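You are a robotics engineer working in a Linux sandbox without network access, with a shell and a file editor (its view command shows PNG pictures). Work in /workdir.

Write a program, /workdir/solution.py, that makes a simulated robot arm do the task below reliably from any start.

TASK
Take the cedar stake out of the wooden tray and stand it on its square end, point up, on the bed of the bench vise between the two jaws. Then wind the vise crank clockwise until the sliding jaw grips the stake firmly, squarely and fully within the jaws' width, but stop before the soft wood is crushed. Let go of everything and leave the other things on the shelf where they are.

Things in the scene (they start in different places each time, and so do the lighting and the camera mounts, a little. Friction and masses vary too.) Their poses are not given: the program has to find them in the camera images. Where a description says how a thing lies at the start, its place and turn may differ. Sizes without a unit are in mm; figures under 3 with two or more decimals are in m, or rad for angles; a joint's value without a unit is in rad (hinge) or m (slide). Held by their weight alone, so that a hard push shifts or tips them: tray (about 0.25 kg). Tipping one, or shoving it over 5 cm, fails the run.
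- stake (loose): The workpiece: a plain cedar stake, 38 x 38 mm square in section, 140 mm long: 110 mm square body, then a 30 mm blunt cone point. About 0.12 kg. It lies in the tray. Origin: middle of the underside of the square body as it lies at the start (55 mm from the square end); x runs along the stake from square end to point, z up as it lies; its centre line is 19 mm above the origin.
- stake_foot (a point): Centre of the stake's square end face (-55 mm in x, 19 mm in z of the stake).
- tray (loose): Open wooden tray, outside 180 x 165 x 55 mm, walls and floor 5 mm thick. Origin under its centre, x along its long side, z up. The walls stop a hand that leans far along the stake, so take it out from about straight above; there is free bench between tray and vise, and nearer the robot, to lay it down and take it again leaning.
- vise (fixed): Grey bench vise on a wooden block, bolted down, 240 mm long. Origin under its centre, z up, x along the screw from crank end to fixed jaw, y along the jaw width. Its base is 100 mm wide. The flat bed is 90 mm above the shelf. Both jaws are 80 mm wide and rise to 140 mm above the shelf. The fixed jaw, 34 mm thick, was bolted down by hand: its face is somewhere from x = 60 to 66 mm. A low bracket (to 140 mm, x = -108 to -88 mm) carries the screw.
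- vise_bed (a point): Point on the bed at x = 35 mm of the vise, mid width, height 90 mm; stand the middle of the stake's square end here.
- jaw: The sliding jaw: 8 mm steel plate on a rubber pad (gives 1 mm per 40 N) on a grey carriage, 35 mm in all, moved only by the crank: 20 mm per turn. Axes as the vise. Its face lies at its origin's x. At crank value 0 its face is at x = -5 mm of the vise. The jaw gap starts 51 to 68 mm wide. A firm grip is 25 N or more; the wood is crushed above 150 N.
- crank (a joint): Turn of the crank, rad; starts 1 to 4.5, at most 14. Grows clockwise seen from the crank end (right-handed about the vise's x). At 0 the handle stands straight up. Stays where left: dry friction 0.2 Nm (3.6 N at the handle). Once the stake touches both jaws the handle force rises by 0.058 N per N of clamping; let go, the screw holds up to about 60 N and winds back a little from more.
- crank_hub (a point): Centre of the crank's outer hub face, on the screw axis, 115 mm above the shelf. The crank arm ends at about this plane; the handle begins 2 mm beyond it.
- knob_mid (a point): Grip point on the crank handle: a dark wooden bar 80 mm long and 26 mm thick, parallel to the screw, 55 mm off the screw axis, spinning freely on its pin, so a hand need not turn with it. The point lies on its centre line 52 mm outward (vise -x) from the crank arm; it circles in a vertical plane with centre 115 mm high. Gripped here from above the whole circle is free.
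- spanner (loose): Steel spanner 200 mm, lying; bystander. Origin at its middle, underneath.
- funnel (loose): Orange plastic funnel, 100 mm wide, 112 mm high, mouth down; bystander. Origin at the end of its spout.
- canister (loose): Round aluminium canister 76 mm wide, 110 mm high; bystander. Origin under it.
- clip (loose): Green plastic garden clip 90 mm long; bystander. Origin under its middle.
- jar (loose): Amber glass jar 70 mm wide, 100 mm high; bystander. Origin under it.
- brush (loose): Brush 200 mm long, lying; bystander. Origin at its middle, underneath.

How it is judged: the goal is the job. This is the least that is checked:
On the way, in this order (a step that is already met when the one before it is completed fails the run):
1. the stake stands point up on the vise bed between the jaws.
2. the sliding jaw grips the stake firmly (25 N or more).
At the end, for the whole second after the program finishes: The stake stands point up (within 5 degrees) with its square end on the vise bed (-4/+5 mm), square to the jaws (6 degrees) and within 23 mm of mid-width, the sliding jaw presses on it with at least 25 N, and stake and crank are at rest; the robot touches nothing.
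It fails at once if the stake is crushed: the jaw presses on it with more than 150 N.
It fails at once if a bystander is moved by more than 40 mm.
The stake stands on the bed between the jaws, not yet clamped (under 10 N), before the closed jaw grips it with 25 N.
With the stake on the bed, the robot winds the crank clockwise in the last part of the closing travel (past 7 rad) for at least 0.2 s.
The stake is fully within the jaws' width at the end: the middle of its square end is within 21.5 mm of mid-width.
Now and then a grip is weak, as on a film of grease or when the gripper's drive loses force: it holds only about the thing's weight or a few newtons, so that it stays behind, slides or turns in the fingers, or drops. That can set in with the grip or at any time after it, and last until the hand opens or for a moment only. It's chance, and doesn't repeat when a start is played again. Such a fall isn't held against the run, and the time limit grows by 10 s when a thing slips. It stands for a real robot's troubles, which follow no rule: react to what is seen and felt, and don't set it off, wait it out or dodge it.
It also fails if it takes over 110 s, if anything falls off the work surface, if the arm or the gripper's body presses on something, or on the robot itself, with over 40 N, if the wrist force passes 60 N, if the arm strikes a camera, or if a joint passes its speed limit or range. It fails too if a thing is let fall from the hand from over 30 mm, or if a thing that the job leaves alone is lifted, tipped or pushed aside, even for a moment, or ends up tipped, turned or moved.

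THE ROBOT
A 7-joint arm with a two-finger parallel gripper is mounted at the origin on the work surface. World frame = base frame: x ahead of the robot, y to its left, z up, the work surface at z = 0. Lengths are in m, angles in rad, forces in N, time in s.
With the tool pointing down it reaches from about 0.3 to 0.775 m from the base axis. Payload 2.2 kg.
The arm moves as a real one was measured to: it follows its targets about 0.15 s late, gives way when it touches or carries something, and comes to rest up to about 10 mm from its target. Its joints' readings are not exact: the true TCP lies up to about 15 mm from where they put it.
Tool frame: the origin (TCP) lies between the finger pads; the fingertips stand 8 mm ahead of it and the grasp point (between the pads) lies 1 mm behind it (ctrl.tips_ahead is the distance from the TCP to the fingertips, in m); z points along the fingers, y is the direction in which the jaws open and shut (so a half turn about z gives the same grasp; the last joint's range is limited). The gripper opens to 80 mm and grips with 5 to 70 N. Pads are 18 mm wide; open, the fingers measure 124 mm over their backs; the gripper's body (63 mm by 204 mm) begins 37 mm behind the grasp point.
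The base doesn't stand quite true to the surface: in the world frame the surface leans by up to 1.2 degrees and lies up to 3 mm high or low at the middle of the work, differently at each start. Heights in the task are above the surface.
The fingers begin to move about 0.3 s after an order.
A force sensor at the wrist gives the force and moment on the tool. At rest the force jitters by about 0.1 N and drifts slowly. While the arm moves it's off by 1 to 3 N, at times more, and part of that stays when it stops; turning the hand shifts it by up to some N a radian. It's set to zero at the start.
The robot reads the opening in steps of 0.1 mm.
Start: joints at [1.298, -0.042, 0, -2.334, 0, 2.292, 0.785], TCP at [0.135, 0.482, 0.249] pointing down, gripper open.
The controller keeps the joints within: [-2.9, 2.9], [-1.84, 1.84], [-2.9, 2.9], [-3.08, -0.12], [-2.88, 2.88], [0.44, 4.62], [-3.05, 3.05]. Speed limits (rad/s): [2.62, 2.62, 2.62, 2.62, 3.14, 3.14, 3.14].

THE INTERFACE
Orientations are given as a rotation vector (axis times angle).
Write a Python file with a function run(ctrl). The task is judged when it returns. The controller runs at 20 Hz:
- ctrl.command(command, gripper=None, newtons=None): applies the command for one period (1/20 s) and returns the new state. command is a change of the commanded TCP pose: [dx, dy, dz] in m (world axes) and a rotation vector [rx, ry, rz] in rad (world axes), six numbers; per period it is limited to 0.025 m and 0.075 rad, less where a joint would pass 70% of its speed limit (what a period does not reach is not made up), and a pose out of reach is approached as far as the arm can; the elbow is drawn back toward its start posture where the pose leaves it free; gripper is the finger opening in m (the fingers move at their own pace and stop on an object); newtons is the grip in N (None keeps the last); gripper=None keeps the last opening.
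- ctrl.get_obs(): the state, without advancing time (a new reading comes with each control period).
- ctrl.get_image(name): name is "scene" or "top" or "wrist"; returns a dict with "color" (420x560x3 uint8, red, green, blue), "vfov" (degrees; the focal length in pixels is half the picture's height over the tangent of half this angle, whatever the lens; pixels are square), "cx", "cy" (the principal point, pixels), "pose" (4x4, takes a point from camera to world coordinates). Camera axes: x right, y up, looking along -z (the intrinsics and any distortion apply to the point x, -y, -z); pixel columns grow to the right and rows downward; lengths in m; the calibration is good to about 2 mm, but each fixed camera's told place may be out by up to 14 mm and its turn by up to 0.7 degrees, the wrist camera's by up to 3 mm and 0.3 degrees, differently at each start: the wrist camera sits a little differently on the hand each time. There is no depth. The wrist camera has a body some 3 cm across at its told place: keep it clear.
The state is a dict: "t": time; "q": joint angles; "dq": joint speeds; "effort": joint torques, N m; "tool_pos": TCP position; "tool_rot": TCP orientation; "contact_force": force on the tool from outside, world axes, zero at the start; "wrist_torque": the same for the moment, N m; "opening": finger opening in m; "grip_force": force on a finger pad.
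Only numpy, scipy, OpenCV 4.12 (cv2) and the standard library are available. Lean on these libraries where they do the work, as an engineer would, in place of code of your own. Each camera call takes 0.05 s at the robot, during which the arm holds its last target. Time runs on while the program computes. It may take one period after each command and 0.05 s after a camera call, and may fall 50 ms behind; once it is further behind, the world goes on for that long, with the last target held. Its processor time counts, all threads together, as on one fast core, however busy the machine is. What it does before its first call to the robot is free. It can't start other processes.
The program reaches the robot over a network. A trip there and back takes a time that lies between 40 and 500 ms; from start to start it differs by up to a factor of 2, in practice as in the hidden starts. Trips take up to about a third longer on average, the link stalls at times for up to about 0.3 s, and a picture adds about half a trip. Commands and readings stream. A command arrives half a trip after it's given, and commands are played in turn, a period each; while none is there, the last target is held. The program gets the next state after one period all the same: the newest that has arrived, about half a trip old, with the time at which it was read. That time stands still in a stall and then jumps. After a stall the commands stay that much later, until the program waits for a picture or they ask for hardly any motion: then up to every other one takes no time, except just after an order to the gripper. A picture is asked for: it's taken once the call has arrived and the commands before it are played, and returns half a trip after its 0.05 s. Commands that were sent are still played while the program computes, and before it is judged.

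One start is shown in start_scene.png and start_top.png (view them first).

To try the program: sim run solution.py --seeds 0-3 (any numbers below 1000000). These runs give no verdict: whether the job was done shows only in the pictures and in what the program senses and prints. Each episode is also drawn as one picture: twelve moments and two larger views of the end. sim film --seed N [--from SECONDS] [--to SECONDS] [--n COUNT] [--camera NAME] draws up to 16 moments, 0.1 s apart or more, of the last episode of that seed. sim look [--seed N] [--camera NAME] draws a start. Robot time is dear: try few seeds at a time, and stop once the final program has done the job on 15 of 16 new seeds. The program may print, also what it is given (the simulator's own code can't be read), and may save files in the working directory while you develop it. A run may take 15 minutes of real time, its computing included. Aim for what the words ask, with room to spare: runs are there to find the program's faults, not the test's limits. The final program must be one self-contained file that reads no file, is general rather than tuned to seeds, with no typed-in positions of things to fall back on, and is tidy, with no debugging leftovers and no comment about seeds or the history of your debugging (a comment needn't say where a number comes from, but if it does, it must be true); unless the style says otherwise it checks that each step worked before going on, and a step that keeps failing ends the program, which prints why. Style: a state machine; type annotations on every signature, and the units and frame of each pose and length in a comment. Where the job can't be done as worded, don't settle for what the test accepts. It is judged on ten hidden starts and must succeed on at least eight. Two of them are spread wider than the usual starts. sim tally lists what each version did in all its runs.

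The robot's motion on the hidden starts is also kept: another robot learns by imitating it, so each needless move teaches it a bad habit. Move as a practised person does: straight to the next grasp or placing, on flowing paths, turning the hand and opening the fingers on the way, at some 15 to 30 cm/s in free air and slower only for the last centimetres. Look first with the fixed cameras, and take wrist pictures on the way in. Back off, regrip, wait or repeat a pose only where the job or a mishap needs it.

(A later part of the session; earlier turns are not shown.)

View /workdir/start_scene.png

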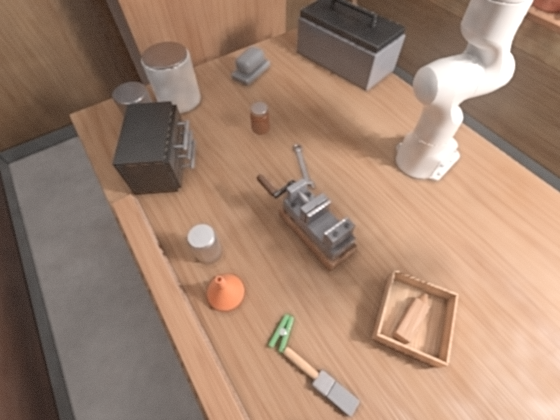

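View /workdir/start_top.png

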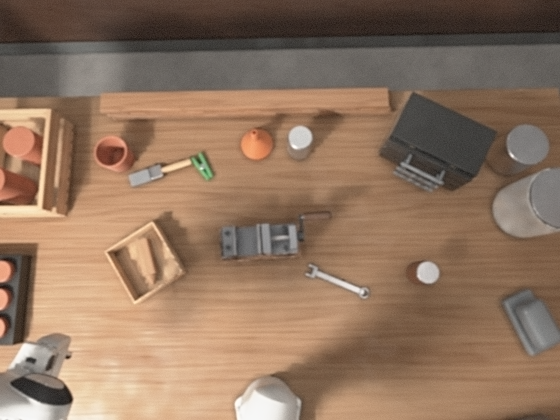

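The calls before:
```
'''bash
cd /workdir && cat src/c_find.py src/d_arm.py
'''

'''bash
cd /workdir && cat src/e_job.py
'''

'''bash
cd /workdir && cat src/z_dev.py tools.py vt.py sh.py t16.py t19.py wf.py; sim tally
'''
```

```text

# ---------------------------------------------------------------------------------------------
# Finding things with the fixed cameras
# ---------------------------------------------------------------------------------------------

class Plan:
    """A level grid on the bench on which pictures are redrawn and searched."""

    def __init__(self, low: Sequence[float], high: Sequence[float], cell: float) -> None:
        self.cell = cell  # m
        axes = [np.arange(a, b, cell) for a, b in zip(low, high)]
        self.xy: Array = np.stack(np.meshgrid(*axes, indexing="ij"), axis=-1)  # m, world

    def pixels(self, view: View, z: float, offset: Any = 0.0) -> Array:
        """Where the cells, at height z and moved by offset (m, world), lie in a picture."""
        return view.project(np.dstack([self.xy + offset, np.full(self.xy.shape[:2], z)]))

    def stencil(self, yaw: float, size: float) -> tuple[Array, Array]:
        """x and y (m) in a frame turned by yaw, over a square of cells of this half size (m)."""
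        ticks = self.cell * np.arange(-round(size / self.cell), round(size / self.cell) + 1)
        x, y = np.meshgrid(ticks, ticks, indexing="ij")
        return x * np.cos(yaw) + y * np.sin(yaw), y * np.cos(yaw) - x * np.sin(yaw)

    def best(self, response: Callable[[float], Array], yaws: Array, allowed: Array, count: int = 1) -> list[Array]:
        """The strongest well-separated responses, each as x, y (m, world) and yaw."""
        maps = np.array([response(yaw) for yaw in yaws])
        merit, places = np.where(allowed, maps.max(axis=0), -np.inf), []
        for _ in range(count):
            i, j = np.unravel_index(merit.argmax(), merit.shape)
            places.append(np.r_[self.xy[i, j], yaws[maps[:, i, j].argmax()]])
            merit[np.linalg.norm(self.xy - self.xy[i, j], axis=-1) < 0.06] = -np.inf
        return places


BENCH = Plan((0.15, -0.62), (0.87, 0.72), 0.004)
IN_REACH = abs(np.linalg.norm(BENCH.xy, axis=-1) - 0.55) < 0.29


def contrast(image: Array, inside: Array, around: Array) -> Array:
    """At every cell, the mean under the stencil `inside` less the mean under `around`."""
    return cv2.filter2D(image, -1, np.float32(inside / inside.sum() - around / around.sum()))


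def greyness(channels: Array) -> Array:
    """1 for colourless pixels, near 0 for wood."""
    return np.exp(-(channels[..., 1] ** 2 + channels[..., 2] ** 2) / 0.3 ** 2)


def scan_crank(sights: Sequence[tuple[View, Array]], angles: Array) -> float:
    """The crank angle best borne out by some pictures, each with its own vise parameters."""
    def merit(angle: float) -> float:
        return sum(evidence(view, join(blank(body_parts(p, view.eye)), crank_parts(np.r_[p[:6], angle], view.eye)))
                   for view, p in sights)
    return float(max(angles, key=merit))


def find_vise(top: View) -> Fit:
    """The vise as a long grey patch, then its model; parameters as for body_parts."""
    grey = greyness(top.sample(BENCH.pixels(top, 0.125)))

    def response(yaw: float) -> Array:
        x, y = BENCH.stencil(yaw, 0.16)
        inside = (abs(x) < 0.108) & (abs(y) < 0.041)
        return contrast(grey, inside, (abs(x) < 0.135) & (abs(y) < 0.068) & ~inside)

    x, y, yaw = BENCH.best(response, np.radians(np.arange(0, 180, 7.5)), IN_REACH)[0]
    sigma = [0.006, 0.006, 0.0, 0.05, 0.0, 0.0, 0.8, 0.001]
    fits = [fit(top, body_parts, np.array([x, y, 0.0, a, 0.0, 0.0, 2.75, 0.063]), sigma)
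            for a in (yaw, yaw - np.pi)]
    return max(fits, key=lambda f: f.score)


def find_crank_obstacles(sights: Sequence[tuple[View, Array]]) -> Array:
    """Tops (m, vise) of what stands near the crank and is grey in every picture: lids, furniture."""
    axes = np.arange(-0.30, -0.13, 0.006), np.arange(-0.198, 0.2, 0.006), np.arange(0.04, 0.165, 0.01)
    grid = np.stack(np.meshgrid(*axes, indexing="ij"), axis=-1)
    solid = ~((grid[..., 0] > HUB_X - 0.095) & (abs(grid[..., 1]) < 0.08))  # not the crank itself
    for view, p in sights:
        pixels = view.project(apply(pose_of(p), grid)).reshape(len(grid), -1, 2)
        solid &= greyness(view.sample(pixels)).reshape(solid.shape) > 0.4
    tops = np.where(solid, grid[..., 2], 0.0).max(axis=-1) - 0.012  # two views overrate heights
    return np.dstack([grid[:, :, 0, :2], tops])[solid.any(axis=-1)]


def tray_model(p: Array, eye: Array) -> Parts:
    """The tray; p is its pose (6)."""
    return tray_parts(pose_of(p))


def find_tray(top: View) -> Fit:
    """The tray by its rim; parameters are its pose (6)."""
    plan = top.sample(BENCH.pixels(top, TRAY_HEIGHT))[..., :3]
    dx, dy = cv2.Sobel(plan, -1, 0, 1), cv2.Sobel(plan, -1, 1, 0)
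    xx, yy, xy = (dx * dx).sum(-1), (dy * dy).sum(-1), (dx * dy).sum(-1)
    along, diagonal = (xx - yy) / (xx + yy + 0.5), 2 * xy / (xx + yy + 0.5)

    def response(yaw: float) -> Array:
        x, y = BENCH.stencil(yaw, 0.13)
        a, b = TRAY_HALF - TRAY_WALL / 2
        ends = (abs(abs(x) - a) < 0.006) & (abs(y) < b)
        sides = (abs(abs(y) - b) < 0.006) & (abs(x) < a)
        return contrast(np.float32(along * np.cos(2 * yaw) + diagonal * np.sin(2 * yaw)), ends, sides)

    x, y, yaw = BENCH.best(response, np.radians(np.arange(0, 180, 6)), IN_REACH)[0]
    fits = [fit(top, tray_model, np.array([x, y, 0.0, a, 0.0, 0.0]), [0.004, 0.004, 0, 0.05, 0, 0])
            for a in (yaw, yaw + np.pi / 2)]
    return max(fits, key=lambda f: f.score)


def stake_response(plan: Plan, image: Array) -> Callable[[float], Array]:
    """How much a stake-shaped patch of a plan image stands out from its surroundings."""
    def response(yaw: float) -> Array:
        x, y = plan.stencil(yaw, 0.1)
        half_width = np.interp(x, [STAKE_SHOULDER, STAKE_TIP], [0.020, 0.005])
        inside = (x > STAKE_FOOT - 0.002) & (x < STAKE_TIP) & (abs(y) < half_width)
        around = (x > STAKE_FOOT - 0.014) & (x < STAKE_TIP + 0.008) & (abs(y) < 0.032) & ~inside
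        return contrast(image, inside, around)
    return response


def find_stake_in_tray(top: View, scene: View, tray: Array) -> Array:
    """The reddish stake on the yellowish floor of the tray; both are given as a pose (6)."""
    plan = Plan(tray[:2] - 0.15, tray[:2] + 0.15, 0.003)
    z = TRAY_WALL + STAKE_SIDE / 2
    local = abs((plan.xy - tray[:2]) @ pose_of(tray)[:2, :2])
    floor = (local < TRAY_HALF - TRAY_WALL).all(axis=-1)
    scene_offset = fit(scene, tray_model, tray, [0.012, 0.012, 0, 0.01, 0, 0]).p[:2] - tray[:2]
    redness = np.zeros(floor.shape, np.float32)
    for view, offset in ((top, 0.0), (scene, scene_offset)):
        pixels = plan.pixels(view, z, offset)
        seen = floor & view.contains(pixels)
        if seen.sum() > 0.9 * floor.sum():
            hue = view.sample(pixels)[..., 3]
            low, high = np.percentile(hue[seen], [55, 93])
            redness += seen * np.clip(hue - low, 0.0, high - low)
    x, y, yaw = plan.best(stake_response(plan, redness), np.radians(np.arange(0, 360, 6)), floor)[0]
    return np.array([x, y, z, yaw, 0.0, 0.0])


# ---------------------------------------------------------------------------------------------
# The arm. A "hand" is x, y, z (m, world), yaw, pitch, roll of the TCP; with zero angles the
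# fingers point down and the camera is ahead, and a negative pitch swings the fingers forward.
# ---------------------------------------------------------------------------------------------

PERIOD = 0.05
FINGERS_DOWN = np.diag([1.0, -1.0, -1.0, 1.0])
LINKS = [pose_of([a, -d * np.sin(twist), d * np.cos(twist), 0.0, 0.0, twist]) for a, d, twist in zip(
    [0.0, 0.0, 0.0, 0.0825, -0.0825, 0.0, 0.088], [0.333, 0.0, 0.316, 0.0, 0.384, 0.0, 0.0],
    np.pi / 2 * np.array([0, -1, 1, 1, -1, 1, 1]))]       # each joint in the frame of the one before
LAST_LINK = pose_of([0.0, 0.0, 0.2096, -np.pi / 4, 0.0, 0.0])  # tool in the last joint's frame
JOINT_LOW = np.array([-2.9, -1.84, -2.9, -3.08, -2.88, 0.44, -3.05])
JOINT_HIGH = np.array([2.9, 1.84, 2.9, -0.12, 2.88, 4.62, 3.05])
JOINT_ERROR = np.array([0.0, 0.0034, 0.0028, -0.0048, 0.0165, -0.0055, 0.0009])  # true less read, rad
JOINT_SPEED = np.array([1.3, 1.3, 1.3, 1.3, 1.7, 1.7, 1.85])  # planned for, rad/s
ELBOW_PULL = 0.3 * np.array([0, 1, 1, 1, 1, 1, 0])            # toward the start posture, 1/s
FREE_SPEED, TURN_SPEED, ACCELERATION = 0.28, 1.35, 0.8        # m/s, rad/s, m/s^2
TURN_RADIUS = 0.2  # m: weighs turns against moves
METRIC = np.array([1.0, 1.0, 1.0, TURN_RADIUS, TURN_RADIUS, TURN_RADIUS])


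def never() -> bool:
    """A condition that is not met."""
    return False


def tool_of(hand: Array) -> Array:
    """Tool pose of a hand."""
    return pose_of(hand) @ FINGERS_DOWN


def hand_of(tool: Array, near_yaw: float) -> Array:
    """Hand of a tool pose, with the yaw taken within half a turn of near_yaw."""
    return params_of(tool @ FINGERS_DOWN, near_yaw)


def raised(hand: Array, height: float) -> Array:
    """The same hand, higher by this much (m, world)."""
    return hand + [0.0, 0.0, height, 0.0, 0.0, 0.0]


def kinematics(q: Array) -> tuple[Array, Array]:
    """Tool pose and Jacobian (world axes) at joint angles q."""
    turns = np.tile(np.eye(4), (7, 1, 1))
    turns[:, 0, 0] = turns[:, 1, 1] = np.cos(q)
    turns[:, 1, 0], turns[:, 0, 1] = np.sin(q), -np.sin(q)
    frames = LINKS @ turns
    for k in range(1, 7):
        frames[k] = frames[k - 1] @ frames[k]
    tool = frames[-1] @ LAST_LINK
    axes = frames[:, :3, 2]
    return tool, np.vstack([np.cross(axes, tool[:3, 3] - frames[:, :3, 3]).T, axes.T])


@dataclass
class Route:
    """A smooth path through some hands, rehearsed on a model of the arm and its controller."""
    hands: Array    # closely spaced
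    least: Array    # shortest time for each stretch between them, s
    effort: float   # grows with the time taken and sharply with joint swings
    end_q: Array    # joint angles at the end


def rehearse(waypoints: Sequence[Array], speeds: Sequence[float], q: Array, rest_q: Array) -> Route:
    """Lay a path through the waypoints, with a speed limit (m/s) for each leg, from joints q."""
    legs = np.linalg.norm(np.diff(waypoints, axis=0) * METRIC, axis=1) + 1e-6
    knots = np.r_[0.0, np.cumsum(legs)]
    s = np.linspace(0.0, knots[-1], int(np.clip(knots[-1] / 0.008, 12, 70)))
    hands = PchipInterpolator(knots, waypoints)(s)
    limits = np.asarray(speeds)[np.searchsorted(knots, (s[1:] + s[:-1]) / 2) - 1]
    tools = [tool_of(hand) for hand in hands]
    least, swings = np.zeros(len(limits)), 0.0
    for k, limit in enumerate(limits):
        step = difference(tools[k + 1], tools[k])
        nominal = max(np.linalg.norm(step[:3]) / limit, np.linalg.norm(step[3:]) / TURN_SPEED, 1e-4)
        tool, jacobian = kinematics(q)
        wanted = step + (difference(tools[k], tool) if k else 0.0)
        free, change = np.ones(7, bool), np.zeros(7)
        for _ in range(2):
            change = np.where(free, ELBOW_PULL * (rest_q - q) * nominal, change)
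            active = jacobian * free
            change = change + active.T @ np.linalg.solve(active @ active.T + 1e-4 * np.eye(6),
                                                         wanted - jacobian @ change)
            bounded = np.clip(q + change, JOINT_LOW, JOINT_HIGH)
            free, change = bounded == q + change, bounded - q
            if free.all():
                break
        needed = np.abs(change / JOINT_SPEED).max()
        least[k] = np.clip(needed, nominal, 5 * nominal) if k > 2 else nominal
        swings += needed ** 2 / nominal if k > 2 else 0.0
        q = q + change
    return Route(hands, least, float(least.sum() + swings), q)


def timetable(route: Route) -> Array:
    """The hand for each control period of a route, starting and stopping gently."""
    lengths = np.linalg.norm(np.diff(route.hands, axis=0) * METRIC, axis=1) + 1e-9
    speed = lengths / route.least
    speed = np.r_[0.0, np.minimum(speed[1:], speed[:-1]), 0.0]
    for k in range(len(lengths)):
        speed[k + 1] = min(speed[k + 1], np.sqrt(speed[k] ** 2 + 2 * ACCELERATION * lengths[k]))
    for k in reversed(range(len(lengths))):
        speed[k] = min(speed[k], np.sqrt(speed[k + 1] ** 2 + 2 * ACCELERATION * lengths[k]))
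    times = np.r_[0.0, np.cumsum(2 * lengths / (speed[1:] + speed[:-1]))]
    ticks = np.clip(np.arange(0.0, times[-1] + 2 * PERIOD, PERIOD), 0.0, times[-1])
    hands = gaussian_filter1d(PchipInterpolator(times, route.hands)(ticks), 1.0, axis=0, mode="nearest")
    return np.vstack([hands, route.hands[-1]])


class Arm:
    """Streams hands to the robot and makes up for the offset with which the arm follows them."""

    def __init__(self, ctrl: Any) -> None:
        self.ctrl = ctrl
        self.obs: dict[str, Any] = {}
        self.read = np.eye(4)       # tool pose as the robot tells it
        self.bend = np.zeros(6)     # what JOINT_ERROR adds to that: m and rotation vector, world
        self.tool = np.eye(4)       # tool pose with that correction
        self._take(ctrl.get_obs())
        self.rest_q: Array = np.array(self.obs["q"])
        self.hand: Array = hand_of(self.tool, 0.0)  # the wanted hand
        self.offset = np.zeros(6)   # read less commanded pose: m and rotation vector, world
        self.free = True            # out of contact, so that the offset may be learnt
        self.focus = np.zeros(3)    # the point whose place matters most, m, tool
        self.miss = np.zeros(3)     # how far that point is off its path, m, world
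        self.lag = 0.35             # from a command to the reading that shows it, s
        self.backlog = 0.0          # extra lag since a stall of the link, s
        self.clock = float(self.obs["t"])
        self.sent: list[tuple[float, Array]] = [(self.clock, self.read)]  # time and commanded pose
        self.loads: list[Array] = [np.zeros(6)]   # force (N) and moment (N m), world
        self.fresh = True                         # whether the last command brought a new reading
        self.trips: list[float] = []              # round trips, s
        self.mount: Array | None = None           # wrist camera to tool, from a picture at rest
        self.order: dict[str, float] = {}

    def _take(self, obs: dict[str, Any]) -> None:
        """Take in a reading."""
        self.obs = obs
        self.read = moved(np.eye(4), np.r_[obs["tool_pos"], obs["tool_rot"]])
        self.bend = kinematics(np.array(obs["q"]))[1] @ JOINT_ERROR
        self.tool = moved(self.read, self.bend)

    @property
    def opening(self) -> float:
        """Finger opening as last read, m."""
        return float(self.obs["opening"])

    def force(self, readings: int = 3) -> Array:
        """Mean of the latest force readings, N, world."""
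        return np.mean(self.loads[-readings:], axis=0)[:3]

    def look(self, camera: str) -> View:
        """Take a picture; how long it takes tells the delay of the link."""
        before = self.ctrl.get_obs()["t"]
        image = self.ctrl.get_image(camera)
        self._take(self.ctrl.get_obs())
        if before > 0:
            self.trips.append((self.obs["t"] - before - 0.05) / 1.5)
            self.lag = 0.165 + float(np.percentile(self.trips, 30))
        self.backlog = 0.0
        if camera == "wrist":
            self.mount = np.linalg.inv(self.read) @ image["pose"] if self.mount is None else self.mount
            tool = moved(image["pose"] @ np.linalg.inv(self.mount), self.bend)
            image = {**image, "pose": tool @ self.mount}
        return View(image)

    def fingers(self, opening: float, newtons: float | None = None) -> None:
        """Order an opening (m) and grip (N) with the next command."""
        self.order = {"gripper": opening, "newtons": newtons}

    def step(self, hand: Array) -> None:
        """Command a hand for one period."""
        self.hand = hand
        last = self.sent[-1][1]
        change = difference(moved(tool_of(hand), -self.offset - self.bend), last)
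        change /= max(1.0, np.linalg.norm(change[:3]) / 0.024, np.linalg.norm(change[3:]) / 0.074)
        now = max(self.clock + PERIOD, self.ctrl.get_obs()["t"] - 0.01)
        self.sent += [(now - PERIOD, last)] * (now > self.clock + 1.5 * PERIOD) + [(now, moved(last, change))]
        self.clock, previous = now, self.obs["t"]
        self._take(self.ctrl.command(change, **self.order))
        self.order = {}
        self.fresh = self.obs["t"] != previous
        if not self.fresh:
            self.backlog = min(self.backlog + PERIOD, 0.35)
            return
        self.loads.append(np.r_[self.obs["contact_force"], self.obs["wrist_torque"]])
        if self.free:
            self._learn_offset()

    def _learn_offset(self) -> None:
        """Compare the reading with the commands that it can be answering; trust slow ones most."""
        tool, recent = self.read, self.sent[-28:]
        times = np.array([t for t, _ in recent])
        errors = np.array([difference(tool, pose) for _, pose in recent])
        moments = self.obs["t"] - self.lag + np.linspace(-0.06 - self.backlog, 0.04, 15)
        options = np.array([np.interp(moments, times, e) for e in errors.T]).T - self.offset
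        rate = (options[0] - options[-1]) / (moments[-1] - moments[0])
        error = options[np.linalg.norm(options * METRIC, axis=1).argmin()]
        self.miss = error[:3] + np.cross(error[3:], tool[:3, :3] @ self.focus)
        haste = np.linalg.norm(rate[:3]) / 0.2 + np.linalg.norm(rate[3:]) / 0.25
        self.offset = self.offset + (0.02 + 0.15 / (1 + haste ** 2)) * np.r_[self.miss, error[3:]]

    def plan(self, waypoints: Sequence[Array], speeds: Sequence[float] | None = None) -> Route:
        """A route from the present hand through the waypoints; speeds in m/s for each leg."""
        speeds = speeds or [FREE_SPEED] * len(waypoints)
        return rehearse([self.hand, *waypoints], speeds, np.array(self.obs["q"]), self.rest_q)

    def follow(self, route: Route, stop: Callable[[], bool] = never, hold: Callable[[], bool] = never) -> bool:
        """Play a route, halting briefly while `hold`; False if `stop` cut it short."""
        patience = 30
        for hand in timetable(route):
            while patience and hold():
                patience -= 1
                self.step(self.hand)
            self.step(hand)
            if stop():
                return False
        return True

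    def move(self, waypoints: Sequence[Array], speeds: Sequence[float] | None = None,
             stop: Callable[[], bool] = never) -> bool:
        """Plan a route and play it."""
        return self.follow(self.plan(waypoints, speeds), stop)

    def wait(self, done: Callable[[], bool], seconds: float) -> bool:
        """Hold the hand until a condition is met, at most for this long."""
        for _ in range(round(seconds / PERIOD)):
            if done():
                return True
            self.step(self.hand)
        return done()

    def release(self, opening: float) -> bool:
        """Stop pressing and open the fingers to this width (m); True once they are on their way."""
        started = self.opening + 0.002
        self.fingers(opening)
        self.offset = np.r_[difference(self.read, self.sent[-1][1])[:3].clip(-0.004, 0.004), self.offset[3:]]
        self.hand = np.r_[self.tool[:3, 3], self.hand[3:]]
        opened = self.wait(lambda: self.opening > min(started, opening - 0.002), 2.0)
        self.free = True
        return opened
```

```text

# ---------------------------------------------------------------------------------------------
# Choices of grasp and path
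# ---------------------------------------------------------------------------------------------

GRIP_X, GRIP_Z = 0.038, 0.008  # TCP on the stake, m, stake frame: high enough to clear jaws and tray
LEAN = np.radians(8)           # of the hand toward the stake's point
STAKE_GRIP, KNOB_GRIP = 70.0, 40.0  # N
SENSOR = np.array([0.0, 0.0, -0.21])  # point about which the wrist moment is told, m, tool
FINGER_THICKNESS = 0.022       # m
HAND_BOXES = [(np.array([0.0, 0.0, -0.078]), np.array([0.0315, 0.102, 0.040])),     # body
              (np.array([0.078, 0.021, -0.084]), np.array([0.016, 0.016, 0.016]))]  # camera
# ^ centre and half sizes, m, tool
CLAMP_TURN = 0.56  # crank turn after both jaws touch, rad: about 70 N, between 25 N and 150 N
FIRM_TURN = 0.28   # the least that is accepted after letting go, rad: about 35 N
FRICTION_PUSH, PUSH_PER_TURN = 3.6, 0.058 * 40e3 * LEAD  # at the handle: N, and N/rad when clamping


def standing(vise: Array, x: float, y: float = 0.0, turn: float = 0.0) -> Array:
    """Pose of the stake upright on the bed at x, y (m, vise), turned about its own axis."""
    return pose_of(vise) @ pose_of([x, y, BED_Z - STAKE_FOOT, np.pi + turn, -np.pi / 2, 0.0])


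def bite_angle(fixed_face: float) -> float:
    """Crank angle at which both jaws touch the stake, for a fixed jaw face at this x (m, vise)."""
    return (fixed_face - STAKE_SIDE - JAW_AT_ZERO) / LEAD


def hand_clearance(tool: Array, points: Array) -> float:
    """Least distance (m, negative inside) from the hand's body or camera to some points."""
    local = (points - tool[:3, 3]) @ tool[:3, :3]
    gaps = [abs(local - centre) - half for centre, half in HAND_BOXES]
    return float(min((np.linalg.norm(np.maximum(g, 0.0), axis=1) + np.minimum(g.max(axis=1), 0.0)).min(initial=1.0)
                     for g in gaps))


def knob_tool(crank: float, lean: Array) -> Array:
    """Tool pose in the vise frame that holds the handle, camera outward.

    The handle spins freely, so the hand may lean about it: by lean[0] + lean[1] * sin(crank).
    """
    roll = lean[0] + lean[1] * np.sin(crank)
    return pose_of([*knob_point(crank), np.pi, 0.0, roll]) @ FINGERS_DOWN @ shift(0.0, 0.0, 0.001)


def choose_lean(obstacles: Array) -> Array:
    """The least lean for knob_tool that keeps the hand clear of some points (m, vise) all round."""
    def merit(lean: Array) -> float:
        clear = min(hand_clearance(knob_tool(a, lean), obstacles) for a in np.radians(np.arange(75, 286, 21)))
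        return min(clear, 0.012) - 0.015 * (abs(lean[0]) + lean[1])

    upright = np.zeros(2)
    if merit(upright) >= 0.012:
        return upright
    return max((np.radians([mean, swing]) for mean in range(-12, 25, 6) for swing in (0, 8, 16)), key=merit)


def finger_gaps(stake: Array, tray: Array) -> Array:
    """Gap (m) to leave between each finger and the stake (its +y, -y side) to miss the tray's walls."""
    to_tray = np.linalg.inv(tray) @ stake
    gaps = np.arange(0.010, 0.0029, -0.001)
    result = []
    for side in (1, -1):
        backs = [[[GRIP_X + dx, side * (STAKE_SIDE / 2 + gap + FINGER_THICKNESS), 0.0] for dx in (-0.008, 0.015)]
                 for gap in gaps]
        fits = (abs(apply(to_tray, backs)[..., :2]) < TRAY_HALF - TRAY_WALL - 0.002).all(axis=(1, 2))
        result.append(gaps[fits.argmax()] if fits.any() else gaps[-1])
    return np.array(result)


class ClampGauge:
    """Estimates the crank angle at which the jaws bite, from the measured gap and the handle force."""

    def __init__(self, expected: float) -> None:
        self.expected = expected  # from the picture, rad
        self.bite = expected      # best estimate, rad
        self.samples: list[tuple[float, float, float]] = []  # angle (rad), push (N), weight

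    def add(self, angle: float, push: float, advance: float) -> None:
        """Take in the push along the circle (N) at a crank angle, `advance` rad after the last."""
        if angle < bite_angle(0.060) - 1.5 or advance <= 0:
            return
        self.samples.append((angle, push, min(advance / 0.15, 1.0)))
        angles, pushes, weights = np.array(self.samples).T
        options = np.arange(bite_angle(0.059), bite_angle(0.067), 0.02)
        rest = pushes - FRICTION_PUSH - PUSH_PER_TURN * np.maximum(angles - options[:, None], 0.0)
        level = rest @ weights / (weights.sum() + 1.0)
        misfit = (rest - level[:, None]) ** 2 @ weights + level ** 2
        prior = np.exp(-0.5 * ((options - self.expected) / 0.13) ** 2) + 1e-4
        self.bite = float(options[(np.log(prior) - 0.5 * misfit).argmax()])

    def extra_push(self) -> float:
        """How much harder the handle went at the last than while it ran free, N."""
        angles, pushes, _ = np.array(self.samples or [(0.0, 0.0, 0.0)]).T
        free = pushes[angles < self.bite]
        last = pushes[angles > angles.max() - 0.1]
        return float(last.mean() - (np.median(free) if len(free) > 3 else FRICTION_PUSH))


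# ---------------------------------------------------------------------------------------------
# The job
# ---------------------------------------------------------------------------------------------

class State(Enum):
    """The steps of the job; each has a method of the same name in Job."""
    SURVEY = auto()      # find everything with the fixed cameras
    REACH = auto()       # go above the stake and measure it with the wrist camera
    GRASP = auto()       # go down and close the fingers
    CARRY = auto()       # lift, turn upright, and measure the vise on the way in
    PLACE = auto()       # lower between the jaws and let go
    INSPECT = auto()     # look at stake and crank from above
    TAKE_CRANK = auto()  # grip the handle
    WIND = auto()        # wind until the stake is firmly clamped, and let go
    RELOCATE = auto()    # find a stake that was lost
    DONE = auto()


class Failure(Exception):
    """The job cannot go on."""


class Job:
    """The state machine. Every step checks its result and names the step that follows."""

    TRIES = 5          # of any one step
    TIME_LIMIT = 104.0  # s

    def __init__(self, ctrl: Any) -> None:
        self.arm = Arm(ctrl)
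        self.trouble = ""                     # the last thing that went wrong
        self.vise = np.zeros(8)               # parameters as for body_parts, world
        self.tray = np.eye(4)                 # pose
        self.stake = np.eye(4)                # pose while it is not held
        self.held = np.zeros(6)               # the stake in the frame of pose_of(hand)
        self.obstacles = np.zeros((0, 3))     # around the crank, m, vise
        self.lean = np.zeros(2)               # for knob_tool
        self.lift: Route | None = None        # planned while the fingers close
        self.gauge = ClampGauge(0.0)
        self.spot = BED_X                     # where the stake goes, x in m, vise

    def run(self) -> None:
        """Step through the states until the job is done or a step keeps failing."""
        state, visits = State.SURVEY, dict.fromkeys(State, 0)
        while state is not State.DONE:
            visits[state] += 1
            if visits[state] > self.TRIES + 2 * (state is State.INSPECT):
                raise Failure(f"{state.name} keeps failing: {self.trouble}")
            if self.arm.obs["t"] > self.TIME_LIMIT:
                raise Failure(f"out of time at {state.name}: {self.trouble}")
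            state = getattr(self, state.name.lower())()

    def retry(self, trouble: str, state: State) -> State:
        """Note what went wrong and go on with the given state."""
        self.trouble = trouble
        print(f"{self.arm.obs['t']:.1f} s: {trouble}")
        return state

    # -- helpers --------------------------------------------------------------------------------

    def wrist_view(self) -> tuple[View, Array, Parts]:
        """A wrist picture, the tool pose at which it was taken, and the fingers that block it."""
        view = self.arm.look("wrist")
        tool = view.pose @ np.linalg.inv(self.arm.mount)
        return view, tool, finger_parts(tool, self.arm.opening)

    def crank_heading(self) -> float:
        """Yaw of a hand whose camera side faces along the vise toward the crank, rad, world."""
        return self.vise[3] - np.pi

    def grasp_hand(self, sideways: float = 0.0) -> Array:
        """The hand that takes the stake where it lies, moved along the stake's y by `sideways` (m)."""
        tool = self.stake @ pose_of([GRIP_X, sideways, GRIP_Z, 0.0, LEAN, 0.0]) @ FINGERS_DOWN
        return hand_of(tool, np.arctan2(tool[1, 3], tool[0, 3]) + np.pi / 4)

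    def place_hand(self) -> Array:
        """The hand that stands the held stake on its spot."""
        pose = standing(self.vise, self.spot) @ np.linalg.inv(pose_of(self.held))
        return params_of(pose, self.crank_heading())

    def knob_hand(self, crank: float) -> Array:
        """The hand that holds the handle at this crank angle."""
        return hand_of(pose_of(self.vise) @ knob_tool(crank, self.lean), self.crank_heading())

    def stake_lost(self) -> bool:
        """Whether the fingers have closed past the stake's width."""
        return self.arm.opening < STAKE_SIDE - 0.004

    def plan_carry(self) -> Route:
        """The route up and over to the vise that is easiest on the joints, the last above all."""
        arm, place, vise = self.arm, self.place_hand(), pose_of(self.vise)
        clear = raised(arm.hand, 0.12)
        clear[4] -= 0.15
        best: tuple[float, Route] | None = None
        for back, out, pitch, yaw, radius, share in ((0.09, 0.05, 60, 10, 0.50, 0.6), (0.09, 0.05, 60, 10, 0.62, 0.8),
                                                     (0.08, 0.08, 60, 0, 0.64, 0.85), (0.10, 0.04, 52, 5, 0.56, 0.7),
                                                     (0.10, 0.06, 62, 20, 0.60, 0.5)):
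            look = np.r_[apply(vise, [BED_X + back, -out, 0.262]), place[3] + np.radians(yaw), -np.radians(pitch), 0]
            middle = clear + (look - clear) * [0.5, 0.5, 0.75, share, 0.4, 0.5]
            middle[:2] *= max(1.0, radius / np.hypot(*middle[:2]))
            route = arm.plan([raised(arm.hand, 0.05), clear, middle, look])
            rest = rehearse([look, raised(place, 0.065), place], [0.25, 0.1], route.end_q, arm.rest_q)
            if best is None or route.effort + rest.effort < best[0]:
                best = route.effort + rest.effort, route
        dbg('carry', best[0], best[1].end_q)
        return best[1]

    def measure_held(self, view: View, tool: Array, fingers: Parts) -> None:
        """Update where the stake sits in the hand; it may have turned or slid in a weak grip."""
        def model(p: Array, eye: Array) -> Parts:
            return join(stake_parts(tool @ FINGERS_DOWN @ pose_of(p), eye), fingers)

        found = fit(view, model, self.held, [0.003, 0.002, 0.004, 0.005, 0.008, 0.005])
        dbg('held', self.held, found)
        self.held = found.p

    def measure_vise(self, view: View, blocking: Parts) -> float:
        """Measure the vise and its gap from the way in; returns the support for the result."""
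        def model(p: Array, eye: Array) -> Parts:
            return join(vise_parts(p, eye), blocking)

        rough = fit(view, model, self.vise, [0.012, 0.012, 0.008, 0.025, 0.0, 0.0, 0.0, 0.0]).p
        rough = fit(view, model, rough, [0.003, 0.003, 0.003, 0.01, 0.012, 0.012, 0.08, 0.0]).p
        sigma = np.array([0.003, 0.003, 0.003, 0.01, 0.012, 0.012, 0.08, 0.002])
        faces = np.arange(0.0595, 0.0666, 0.0005)
        rough[7] = max(faces, key=lambda x: evidence(view, model(np.r_[rough[:7], x], view.eye)))
        found = refine(view, model, rough, rough, sigma)
        dbg('vise', self.vise, found)
        if found.score > 0.2:
            self.vise = found.p
        return found.score

    def step_off_jaw(self, foot: Array) -> None:
        """Lift the stake off a jaw and aim away from it; the moment about the foot (m, tool) tells which."""
        arm, vise = self.arm, pose_of(self.vise)
        before = np.median(arm.loads[-9:-3], axis=0)
        arm.free = False
        arm.wait(never, arm.lag)
        load = np.mean(arm.loads[-3:], axis=0) - before
        moment = load[3:] - np.cross(arm.tool[:3, :3] @ (foot - SENSOR), load[:3])
        dbg('jaw', load, -moment @ vise[:3, 1] / load[2])
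        self.vise[:3] += 0.005 * np.sign(moment @ vise[:3, 1]) * vise[:3, 0]
        arm.move([np.r_[arm.tool[:3, 3] + [0.0, 0.0, 0.015], arm.hand[3:]]])
        arm.wait(never, arm.lag)
        arm.free = True

    # -- states ---------------------------------------------------------------------------------

    def survey(self) -> State:
        """Find vise, crank, tray and stake with the fixed cameras."""
        self.arm.look("wrist")  # while the arm stands still, to learn how the camera sits
        top, scene = self.arm.look("top"), self.arm.look("scene")
        vise, tray = find_vise(top), find_tray(top)
        if min(vise.score, tray.score) < 0.12:
            return self.retry("cannot see the vise or the tray", State.SURVEY)
        aside = fit(scene, body_parts, vise.p, [0.012, 0.012, 0.004, 0.015, 0.0, 0.0, 0.0, 0.0])
        sights = [(top, vise.p), (scene, aside.p)]
        self.vise = np.r_[vise.p[:6], scan_crank(sights, np.arange(0.6, 5.0, 0.12)), 0.063]
        self.obstacles = find_crank_obstacles(sights)
        self.tray = pose_of(tray.p)
        self.stake = pose_of(find_stake_in_tray(top, scene, tray.p))
        return State.REACH

    def reach(self) -> State:
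        """Go above the stake and measure it together with the tray, whose rim tells height and tilt."""
        self.arm.fingers(STAKE_SIDE + 0.020)
        self.arm.move([raised(self.grasp_hand(), 0.11)])
        view, _, fingers = self.wrist_view()
        before = params_of(self.stake)
        stake = fit(view, lambda p, eye: join(stake_parts(pose_of(p), eye), fingers), before,
                    [0.013, 0.013, 0.008, 0.07, 0.0, 0.0])
        tray = fit(view, lambda p, eye: join(tray_model(p, eye), fingers),
                   params_of(self.tray) + np.r_[stake.p[:3] - before[:3], 0.0, 0.0, 0.0],
                   [0.005, 0.005, 0.004, 0.03, 0.01, 0.01])

        def poses(p: Array) -> tuple[Array, Array]:
            return pose_of(p), pose_of(p) @ pose_of([p[6], p[7], TRAY_WALL + STAKE_SIDE / 2, p[8], 0.0, 0.0])

        inside = params_of(np.linalg.inv(pose_of(tray.p)) @ pose_of(stake.p))[[0, 1, 3]]
        both = fit(view, lambda p, eye: join(tray_parts(poses(p)[0]), stake_parts(poses(p)[1], eye), fingers),
                   np.r_[tray.p, inside], [0.001, 0.001, 0.001, 0.005, 0.005, 0.005, 0.002, 0.002, 0.02])
        dbg('stake', before, stake, tray, both.score)
        if stake.score < 0.12:
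            return self.retry("the stake is not where it was seen", State.RELOCATE)
        self.tray, self.stake = poses(both.p)
        return State.GRASP

    def grasp(self) -> State:
        """Go down beside the stake and close the fingers on it."""
        arm = self.arm
        gaps = finger_gaps(self.stake, self.tray)
        hand = self.grasp_hand((gaps[0] - gaps[1]) / 2)
        arm.fingers(STAKE_SIDE + gaps.sum())
        calm = arm.force(8)
        dbg('gaps', gaps)
        if not arm.move([raised(hand, 0.045), hand], [0.2, 0.09], lambda: (arm.force() - calm)[2] > 9.0):
            arm.move([raised(hand, 0.11)])
            return self.retry("the hand met something on the way down", State.REACH)
        arm.fingers(0.0, STAKE_GRIP)
        arm.step(hand)
        self.held = params_of(np.linalg.inv(pose_of(hand)) @ self.stake)
        self.lift = self.plan_carry()
        if not arm.wait(lambda: arm.opening < STAKE_SIDE + 0.004, 2.0):
            arm.release(0.075)
            arm.move([raised(hand, 0.11)])
            return self.retry("the fingers did not close on the stake", State.REACH)
        self.held = params_of(np.linalg.inv(arm.tool @ FINGERS_DOWN) @ self.stake) * [1, 0, 1, 0, 1, 0]
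        dbg('gripped', difference(arm.tool, tool_of(hand)), arm.force())
        return State.CARRY

    def carry(self) -> State:
        """Bring the stake, nearly upright, to just short of the vise and measure both."""
        arm = self.arm
        if not arm.follow(self.lift, self.stake_lost):
            return self.retry("the stake slipped out of the fingers", State.RELOCATE)
        view, tool, fingers = self.wrist_view()
        if self.stake_lost():
            return self.retry("the stake slipped out of the fingers", State.RELOCATE)
        dbg('q', arm.obs['q'], arm.opening, arm.obs['grip_force'])
        self.measure_held(view, tool, fingers)
        stake = stake_parts(tool @ FINGERS_DOWN @ pose_of(self.held), view.eye)
        if self.measure_vise(view, blank(join(stake, fingers))) <= 0.2:
            self.lift = arm.plan([raised(arm.hand, 0.015)])
            return self.retry("cannot make out the vise from the wrist", State.CARRY)
        self.gauge = ClampGauge(bite_angle(self.vise[7]))
        sliding, fixed = JAW_AT_ZERO + LEAD * self.vise[6], self.vise[7]
        margin = STAKE_SIDE / 2 + min(0.009, (fixed - sliding - STAKE_SIDE) / 2)
        self.spot = min(max(BED_X, sliding + margin), fixed - margin)
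        return State.PLACE

    def place(self) -> State:
        """Lower the stake between the jaws until it meets the bed, and let go."""
        arm, hand, along = self.arm, self.place_hand(), pose_of(self.vise)[:3, 0]
        depth = JAW_TOP - BED_Z
        calm = arm.force(6)
        arm.focus = foot = apply(FINGERS_DOWN @ pose_of(self.held), [STAKE_FOOT, 0.0, 0.0])

        def height() -> float:
            return float(apply(arm.tool, arm.focus)[2] - apply(tool_of(hand), arm.focus)[2])

        def touched() -> bool:
            arm.free = height() > 0.015
            limit = 5.0 if arm.free else 2.5
            return self.stake_lost() or (height() < depth + 0.015 and (arm.force(2) - calm)[2] > limit)

        def off_line() -> bool:
            return depth + 0.003 < arm.hand[2] - hand[2] < depth + 0.008 and abs(arm.miss @ along) > 0.0025

        route = arm.plan([raised(hand, h) for h in (depth + 0.022, depth - 0.003, 0.012, -0.007)],
                         [0.25, 0.05, 0.1, 0.035])
        if arm.follow(route, touched, off_line):
            arm.wait(touched, arm.lag + 0.1)
        reached = height()
        dbg('placed', self.spot, reached, arm.force(2) - calm, difference(arm.tool, tool_of(hand)), arm.obs['wrist_torque'])
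        arm.focus = np.zeros(3)
        if self.stake_lost():
            return self.retry("the stake slipped out of the fingers at the vise", State.RELOCATE)
        if reached > 0.03:
            self.step_off_jaw(foot)
            return self.retry("the stake met the top of a jaw", State.PLACE)
        if not arm.release(0.07):
            raise Failure("the fingers do not open")
        return State.INSPECT

    def inspect(self) -> State:
        """Rise over the vise and see how stake and crank stand."""
        arm, vise = self.arm, pose_of(self.vise)
        over = np.r_[apply(vise, [-0.095, 0.0, 0.32]), self.crank_heading(), 0.0, 0.0]
        arm.move([raised(arm.hand, 0.07), over])
        view, _, fingers = self.wrist_view()

        def whole(p: Array, eye: Array) -> Parts:
            return join(vise_parts(p, eye), blank(stake_parts(standing(p, self.spot), eye)), fingers)

        found = fit(view, whole, self.vise, [0.007, 0.007, 0.006, 0.015, 0.0, 0.0, 0.0, 0.0])
        found = fit(view, whole, found.p, [0.002, 0.002, 0.003, 0.008, 0.012, 0.012, 0.12, 0.0])
        self.vise = found.p
        blocking = join(blank(vise_parts(self.vise, view.eye)), fingers)

        def upright(p: Array, eye: Array) -> Parts:
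            return join(stake_parts(standing(self.vise, *p), eye), blocking)

        places = np.linspace(JAW_AT_ZERO + LEAD * self.vise[6] + STAKE_SIDE / 2, self.vise[7] - STAKE_SIDE / 2, 12)
        _, y, turn = fit(view, upright, np.array([places.mean(), 0.0, 0.0]), [0.002, 0.009, 0.03]).p
        best = max((np.array([x, y, turn]) for x in places), key=lambda p: evidence(view, upright(p, view.eye)))
        stake = fit(view, upright, best, [0.001, 0.002, 0.04])
        dbg('inspect', found, stake, self.gauge.expected, self.gauge.bite)
        if stake.score < 0.3:
            return self.retry("the stake does not stand between the jaws", State.RELOCATE)
        self.spot = stake.p[0]
        if self.vise[6] > self.gauge.bite + FIRM_TURN:
            return State.DONE
        return State.TAKE_CRANK

    def take_crank(self) -> State:
        """Come down on the handle and grip it."""
        arm = self.arm
        self.lean = choose_lean(self.obstacles)
        hand = self.knob_hand(self.vise[6])
        above = hand_of(tool_of(hand) @ shift(0.0, 0.0, -0.045), hand[3])
        arm.fingers(KNOB_THICKNESS + 0.024)
        calm = arm.force(6)
        if not arm.move([above, hand], [FREE_SPEED, 0.09], lambda: np.linalg.norm(arm.force() - calm) > 10.0):
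            return self.retry("the hand met something on the way to the handle", State.INSPECT)
        arm.fingers(0.0, KNOB_GRIP)
        arm.wait(lambda: arm.opening < KNOB_THICKNESS + 0.016, 2.0)
        arm.free = False
        if not arm.wait(lambda: arm.opening < KNOB_THICKNESS + 0.003, 1.0):
            arm.release(0.06)
            return self.retry("the fingers did not close on the handle", State.INSPECT)
        dbg('knob', np.degrees(self.lean), arm.force())
        return State.WIND

    def wind(self) -> State:
        """Turn the crank clockwise until the gauge says that the clamp is firm, and let go."""
        arm, gauge, vise = self.arm, self.gauge, pose_of(self.vise)
        wanted = angle = self.vise[6]                      # commanded and measured crank angle, rad
        centre = np.array([0.0, SCREW_Z])                  # of the measured circle: y, z in m, vise
        track: list[Array] = []                            # measured TCP: y, z in m, vise
        plan = [(arm.clock, wanted)]                       # time and commanded angle
        give = np.zeros(3)                                 # shift that eases side loads, m, vise
        speed, behind, trouble = 0.0, 0.0, "the crank does not reach its goal"  # rad/s, rad
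        deadline = arm.clock + 15.0
        dbg0(arm, vise, 'w0')
        while arm.clock < deadline:
            left = gauge.bite + CLAMP_TURN - (wanted - behind)
            limit = np.interp(wanted - behind, [bite_angle(0.060) - 0.7, bite_angle(0.060) - 0.2], [2.4, 1.3])
            speed = min(speed + 0.3, limit, np.interp(left, [0.0, 0.01, 0.5, 1.1, 2.0], [0.0, 0.4, 0.6, 1.3, 2.4]))
            if arm.fresh or wanted < bite_angle(0.060):
                wanted += speed * PERIOD
            hand = self.knob_hand(wanted)
            hand[:3] += vise[:3, :3] @ give
            arm.step(hand)
            plan.append((arm.clock, wanted))
            if not arm.fresh:
                continue
            track.append(((arm.tool[:3, 3] - vise[:3, 3]) @ vise[:3, :3])[1:])
            spokes = np.array(track) - centre
            radii = np.linalg.norm(spokes, axis=1)
            spokes /= radii[:, None]
            centre = centre + np.linalg.solve(spokes.T @ spokes + 0.5 * np.eye(2), spokes.T @ (radii - CRANK_RADIUS))
            advance = wrap(np.arctan2(-spokes[-1, 0], spokes[-1, 1]) - angle)
            angle += advance
            behind += 0.3 * (np.interp(arm.obs["t"] - arm.lag, *np.array(plan).T) - angle - behind)
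            force = arm.force(1) @ vise[:3, :3]  # N, vise
            outward = np.array([0.0, -np.sin(angle), np.cos(angle)])
            give += 4e-5 * (outward * (force @ outward) + [force[0] / 2, 0.0, 0.0])
            if abs(arm.opening - KNOB_THICKNESS) > 0.0035 or abs(radii[-1] - CRANK_RADIUS) > 0.006:
                trouble = "the handle slipped in the fingers"
                break
            if np.linalg.norm(arm.force(2)) > 28.0:
                trouble = "the hand met something while winding"
                break
            gauge.add(angle, force[1] * np.cos(angle) + force[2] * np.sin(angle), advance)
            if angle > gauge.bite + CLAMP_TURN - 0.08:
                trouble = ""
                break
        dbg0(arm, vise, 'w1')
        dbg('wound', angle, wanted, gauge.expected, gauge.bite, gauge.extra_push(), give, centre)
        self.vise[6] = angle
        if not arm.release(0.06):
            raise Failure("the fingers do not open")
        return self.retry(trouble, State.INSPECT) if trouble else State.INSPECT

    def relocate(self) -> State:
        arm = self.arm
        arm.fingers(0.06)
        arm.move([np.r_[arm.hand[:2], 0.33, arm.hand[3], 0.0, 0.0]])
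        arm.wait(never, 0.5)
        for name in ("wrist", "top", "scene"):
            arm.look(name)
        raise Failure("lost")


def run(ctrl: Any) -> None:
    """Do the job, and say how it ended."""
    try:
        Job(ctrl).run()
        print("Done: the stake stands clamped in the vise.")
    except Failure as failure:
        print(f"Stopped: {failure}")
```

```text

import pickle as _pk
_run = run
class _Rec:
    def __init__(s, c): s.c = c; s.D = {'log': [], 'im': []}; s.tips_ahead = c.tips_ahead
    def get_obs(s): return s.c.get_obs()
    def get_image(s, n):
        im = s.c.get_image(n); s.D['im'].append((len(s.D['log']), n, im, s.c.get_obs())); return im
    def command(s, d, gripper=None, newtons=None):
        o = s.c.command(d, gripper=gripper, newtons=newtons); s.D['log'].append((np.array(d), o, gripper, _A[0].hand.copy(), _A[0].offset.copy())); return o
_A = []
_init = Arm.__init__
def _i(s, c): _A[:] = [s]; _init(s, c)
Arm.__init__ = _i
def run(ctrl):
    r = _Rec(ctrl)
    try: _run(r)
    finally:
        k = '%.7f' % abs(r.D['im'][0][2]['pose'][0, 3]); _pk.dump(r.D, open(f'data/r{k}.pkl', 'wb')); print('KEY', k)
np.set_printoptions(precision=4, suppress=True, linewidth=250)
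def dbg(*a):
    print('%.1f' % _A[0].obs['t'], *[(f'{x.p} s={x.score:.2f}' if isinstance(x, Fit) else round(float(x), 4) if isinstance(x, (float, np.floating)) else x) for x in a]); _A[0].ctrl.D.setdefault('dbg', []).append(tuple((x.p.copy(), x.score) if isinstance(x, Fit) else x.copy() if hasattr(x, 'copy') else x for x in a))
def dbg0(arm, V, k): arm.ctrl.D[k] = len(arm.ctrl.D['log']); arm.ctrl.D['V'] = V
import numpy as np,cv2,pickle
def load(n): return pickle.load(open(f'data/{n}.pkl','rb'))
def proj(im,P):
    T=im['pose'];f=210/np.tan(np.radians(im['vfov'])/2)
    c=(P-T[:3,3])@T[:3,:3]
    return np.stack([im['cx']+f*c[...,0]/-c[...,2],im['cy']-f*c[...,1]/-c[...,2]],-1)
def rect(im,z,x0=.25,x1=.85,y0=-.45,y1=.55,r=.002):
    X,Y=np.meshgrid(np.arange(x1,x0,-r),np.arange(y1,y0,-r),indexing='ij')
    uv=proj(im,np.stack([X,Y,0*X+z],-1)).astype('f4')
    return cv2.remap(im['color'][...,::-1],uv[...,0],uv[...,1],cv2.INTER_CUBIC)
def grid(L,n):
    L=list(L)
    while len(L)%n: L.append(0*L[0])
    return np.vstack([np.hstack(L[i:i+n]) for i in range(0,len(L),n)])
def plot(series,fn,W=1600,H=260):
    out=[]
    for name,x,Y in series:
        Y=np.array(Y,float).reshape(len(x),-1);x=np.array(x,float);im=np.full((H,W,3),255,np.uint8)
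        lo,hi=np.nanmin(Y),np.nanmax(Y);hi+=1e-9
        px=lambda v:(60+(v-x.min())/(np.ptp(x)+1e-9)*(W-70));py=lambda v:H-18-(v-lo)/(hi-lo)*(H-36)
        for a,b,ax in((lo,hi,0),(x.min(),x.max(),1)):
            st=10**np.floor(np.log10((b-a)/(3 if ax==0 else 8)));st*=[1,2,5,10][np.searchsorted([8,16,40],(b-a)/st/(1 if ax==0 else 3))]
            for v in np.arange(np.ceil(a/st)*st,b,st):
                if ax==0: cv2.line(im,(60,int(py(v))),(W,int(py(v))),(220,)*3);cv2.putText(im,'%.4g'%round(v,6),(2,int(py(v))+4),0,.4,(0,0,0))
                else: cv2.line(im,(int(px(v)),0),(int(px(v)),H-16),(220,)*3);cv2.putText(im,'%.4g'%round(v,6),(int(px(v))-6,H-3),0,.4,(0,0,0))
        for k in range(Y.shape[1]):
            cv2.polylines(im,[np.c_[px(x),py(Y[:,k])].astype('i4')],False,[(0,0,255),(0,160,0),(255,0,0),(0,160,220),(200,0,200),(200,200,0),(0,0,0)][k%7],1,cv2.LINE_AA)
        cv2.putText(im,name,(70,14),0,.5,(0,0,0));out.append(im)
    cv2.imwrite(fn,np.vstack(out))
import time
from tools import *
exec(open('src/a_head.py').read().replace('from __future__ import annotations','')+open('src/b_vision.py').read()+open('src/c_find.py').read()+open('src/d_arm.py').read())
np.set_printoptions(precision=4,suppress=True,linewidth=200)
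def draw(im,parts,k=2,col=(0,255,0),base=None):
    v=View(im);e=Edges(v,parts,3)
    o=cv2.resize(im['color'][...,::-1],None,fx=k,fy=k,interpolation=cv2.INTER_CUBIC) if base is None else base
    for p,n in zip(e.pixels,e.normal):
        t=n[::-1]*[1,-1]*1.5
        cv2.line(o,tuple((((p-t+.5)*k-.5)*16).astype(int)),tuple((((p+t+.5)*k-.5)*16).astype(int)),col,1,cv2.LINE_AA,4)
    return o
exec(open('src/e_job.py').read())
def tool_obs(o): return moved(np.eye(4),np.r_[o['tool_pos'],o['tool_rot']])
def wr(D,k):
    W=[x for x in D['im'] if x[1]=='wrist'];mount=np.linalg.inv(tool_obs(W[0][3]))@W[0][2]['pose']
    im=dict(W[k][2]);im['pose']=moved(im['pose']@np.linalg.inv(mount),kinematics(W[k][3]['q'])[1]@JOINT_ERROR)@mount;v=View(im);tool=v.pose@np.linalg.inv(mount);return im,v,tool,finger_parts(tool,W[k][3]['opening'])
def dg(D,n): return [x[1:] for x in D['dbg'] if x[0]==n]
import sys
from tools import *
from scipy.spatial.transform import Rotation as Rot
D=load('r_'+sys.argv[1]);L=D['log'];t=np.array([l[1]['t'] for l in L]);g=lambda k:np.array([l[1][k] for l in L])
off=np.array([l[4] for l in L])
plot([('pos',t,g('tool_pos')),('offset mm',t,off[:,:3]*1e3),('offset rot',t,off[:,3:]),('q',t,g('q')),('F',t,g('contact_force')),('open mm/grip',t,np.c_[g('opening')*1e3,g('grip_force')])],'m.png',H=220)
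W=[]
for k,n,im,o in D['im']:
    if n=='wrist' or k>0:
        c=im['color'][...,::-1].copy();cv2.putText(c,'%s %.1f'%(n,o['t']),(5,15),0,.5,(0,255,255));W.append(c)
cv2.imwrite('m2.png',grid(W,3))
from vt import *
import sys
O=[];O2=[]
for s in sys.argv[1:]:
    D=load(f'r_{s}');im,v,tool,fp=wr(D,2);pr,(f,_)=dg(D,'held')[0]
    o=draw(im,join(stake_parts(tool@FINGERS_DOWN@pose_of(f),v.eye),fp),2);O.append(o[330:,80:680])
    a,b,*_=dg(D,'inspect')[0];im,v,tool,fp=wr(D,3);O2.append(draw(im,join(vise_parts(a[0],v.eye),stake_parts(standing(a[0],*b[0]),v.eye),fp),4)[1050:,750:1250])
cv2.imwrite('m.png',grid(O,4));cv2.imwrite('m2.png',grid(O2,4))
from vt import *
def pads(op,f):
    b=box(-.008,f[0],op/2+.001,op/2+f[1],f[2],.008);b[[5,7],0]=f[3];b[[3,7],1]+=f[4]
    E=np.array([(i,j) in ((4,6),(5,7),(6,7),(2,6)) for i,j in EDGE_ENDS])
    return np.array([b,b*[1,-1,1]]),np.array([E,E])
S=(0,1,2,3,4,5,6,7,22,24,25);X=[]
for s in S:
    D=load(f'r_{s}');im,v,tool,fp=wr(D,1);X.append((im,v,tool,[x for x in D['im'] if x[1]=='wrist'][1][3]['opening']))
def M(tool,op,f=None):
    def m(p,e):
        c,u=pads(op,p[3:] if f is None else f);return apply(tool,c+p[:3]),u
    return m
f=np.array([.0085,.0105,-.0095,.004,0])
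for it in range(4):
    R=[fit(v,M(t,op),np.r_[0,0,0,f],[.002,.002,.002]+[0]*5) for im,v,t,op in X]
    R2=[refine(v,M(t,op),r.p,np.r_[0,0,0,f],np.r_[[.002]*3,[.001]*5]) for (im,v,t,op),r in zip(X,R)]
    f=np.median([r.p[3:] for r in R2],0);print(f*1e3)
for s,r in zip(S,R):print(s,r.p[:3]*1e3,r.score)
print(np.mean([r.p[:3] for r in R],0)*1e3)
O=[]
for (im,v,t,op),r in list(zip(X,R))[:8]:
    im['color']=(255*(im['color']/255)**.6).astype('u1');O.append(draw(im,M(t,op)(r.p,v.eye),3)[960:,:1200])
cv2.imwrite('m.png',grid(O,2))
import sys
from vt import *
from scipy.optimize import least_squares
S=[]
for s in sys.argv[1:]:
    D=load('r_'+s);L=D['log'][D['w0']:D['w1']];V=D['V']
    P=np.array([(l[1]['tool_pos']-V[:3,3])@V[:3,:3] for l in L]);F=np.array([l[1]['contact_force']@V[:3,:3] for l in L]);t=np.array([l[1]['t'] for l in L])
    c=least_squares(lambda c:np.hypot(P[:,1]-c[0],P[:,2]-c[1])-.055,[0,.115]).x;r=np.hypot(P[:,1]-c[0],P[:,2]-c[1]);print(c)
    a=np.unwrap(np.arctan2(-(P[:,1]-c[0]),P[:,2]-c[1]));a+=2*np.pi*(a[0]<0)
    ft=F[:,1]*np.cos(a)+F[:,2]*np.sin(a);fr=-F[:,1]*np.sin(a)+F[:,2]*np.cos(a)
    S+=[('ft fr fx vs angle',a,np.c_[ft,fr,F[:,0]]),('r-55, speed vs t',t,np.c_[r*1e3-55,np.gradient(a)*20])]
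plot(S,'m.png',H=330)
version 1, probe.py: 4 runs, on seeds 0-3; peak wrist force 0 N, highest fall 0 mm, largest shift of a thing to be left alone 0 mm
version 2, probe.py: 20 runs, on seeds 0-19; peak wrist force 0 N, highest fall 0 mm, largest shift of a thing to be left alone 0 mm
version 3, probe.py: 12 runs, on seeds 20-31; peak wrist force 0 N, highest fall 0 mm, largest shift of a thing to be left alone 0 mm
version 4, probe2.py: 1 runs, on seeds 24; peak wrist force 1 N, highest fall 0 mm, largest shift of a thing to be left alone 0 mm
version 5, probe3.py: 1 runs, on seeds 24; peak wrist force 1 N, highest fall 0 mm, largest shift of a thing to be left alone 0 mm
version 6, dev.py: 1 runs, on seeds 24; peak wrist force 56 N, highest fall 68 mm, largest shift of a thing to be left alone 0 mm
version 7, dev.py: 2 runs, on seeds 24-25; peak wrist force 39 N, highest fall 1 mm, largest shift of a thing to be left alone 0 mm
version 8, dev.py: 4 runs, on seeds 22-25; peak wrist force 31 N, highest fall 0 mm, largest shift of a thing to be left alone 2 mm
version 9, x.py: 1 runs, on seeds 23; peak wrist force 6 N, highest fall 0 mm, largest shift of a thing to be left alone 2 mm
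version 10, dev.py: 8 runs, on seeds 0-7; peak wrist force 49 N, highest fall 0 mm, largest shift of a thing to be left alone 0 mm
The program as it stands hasn't run.
```

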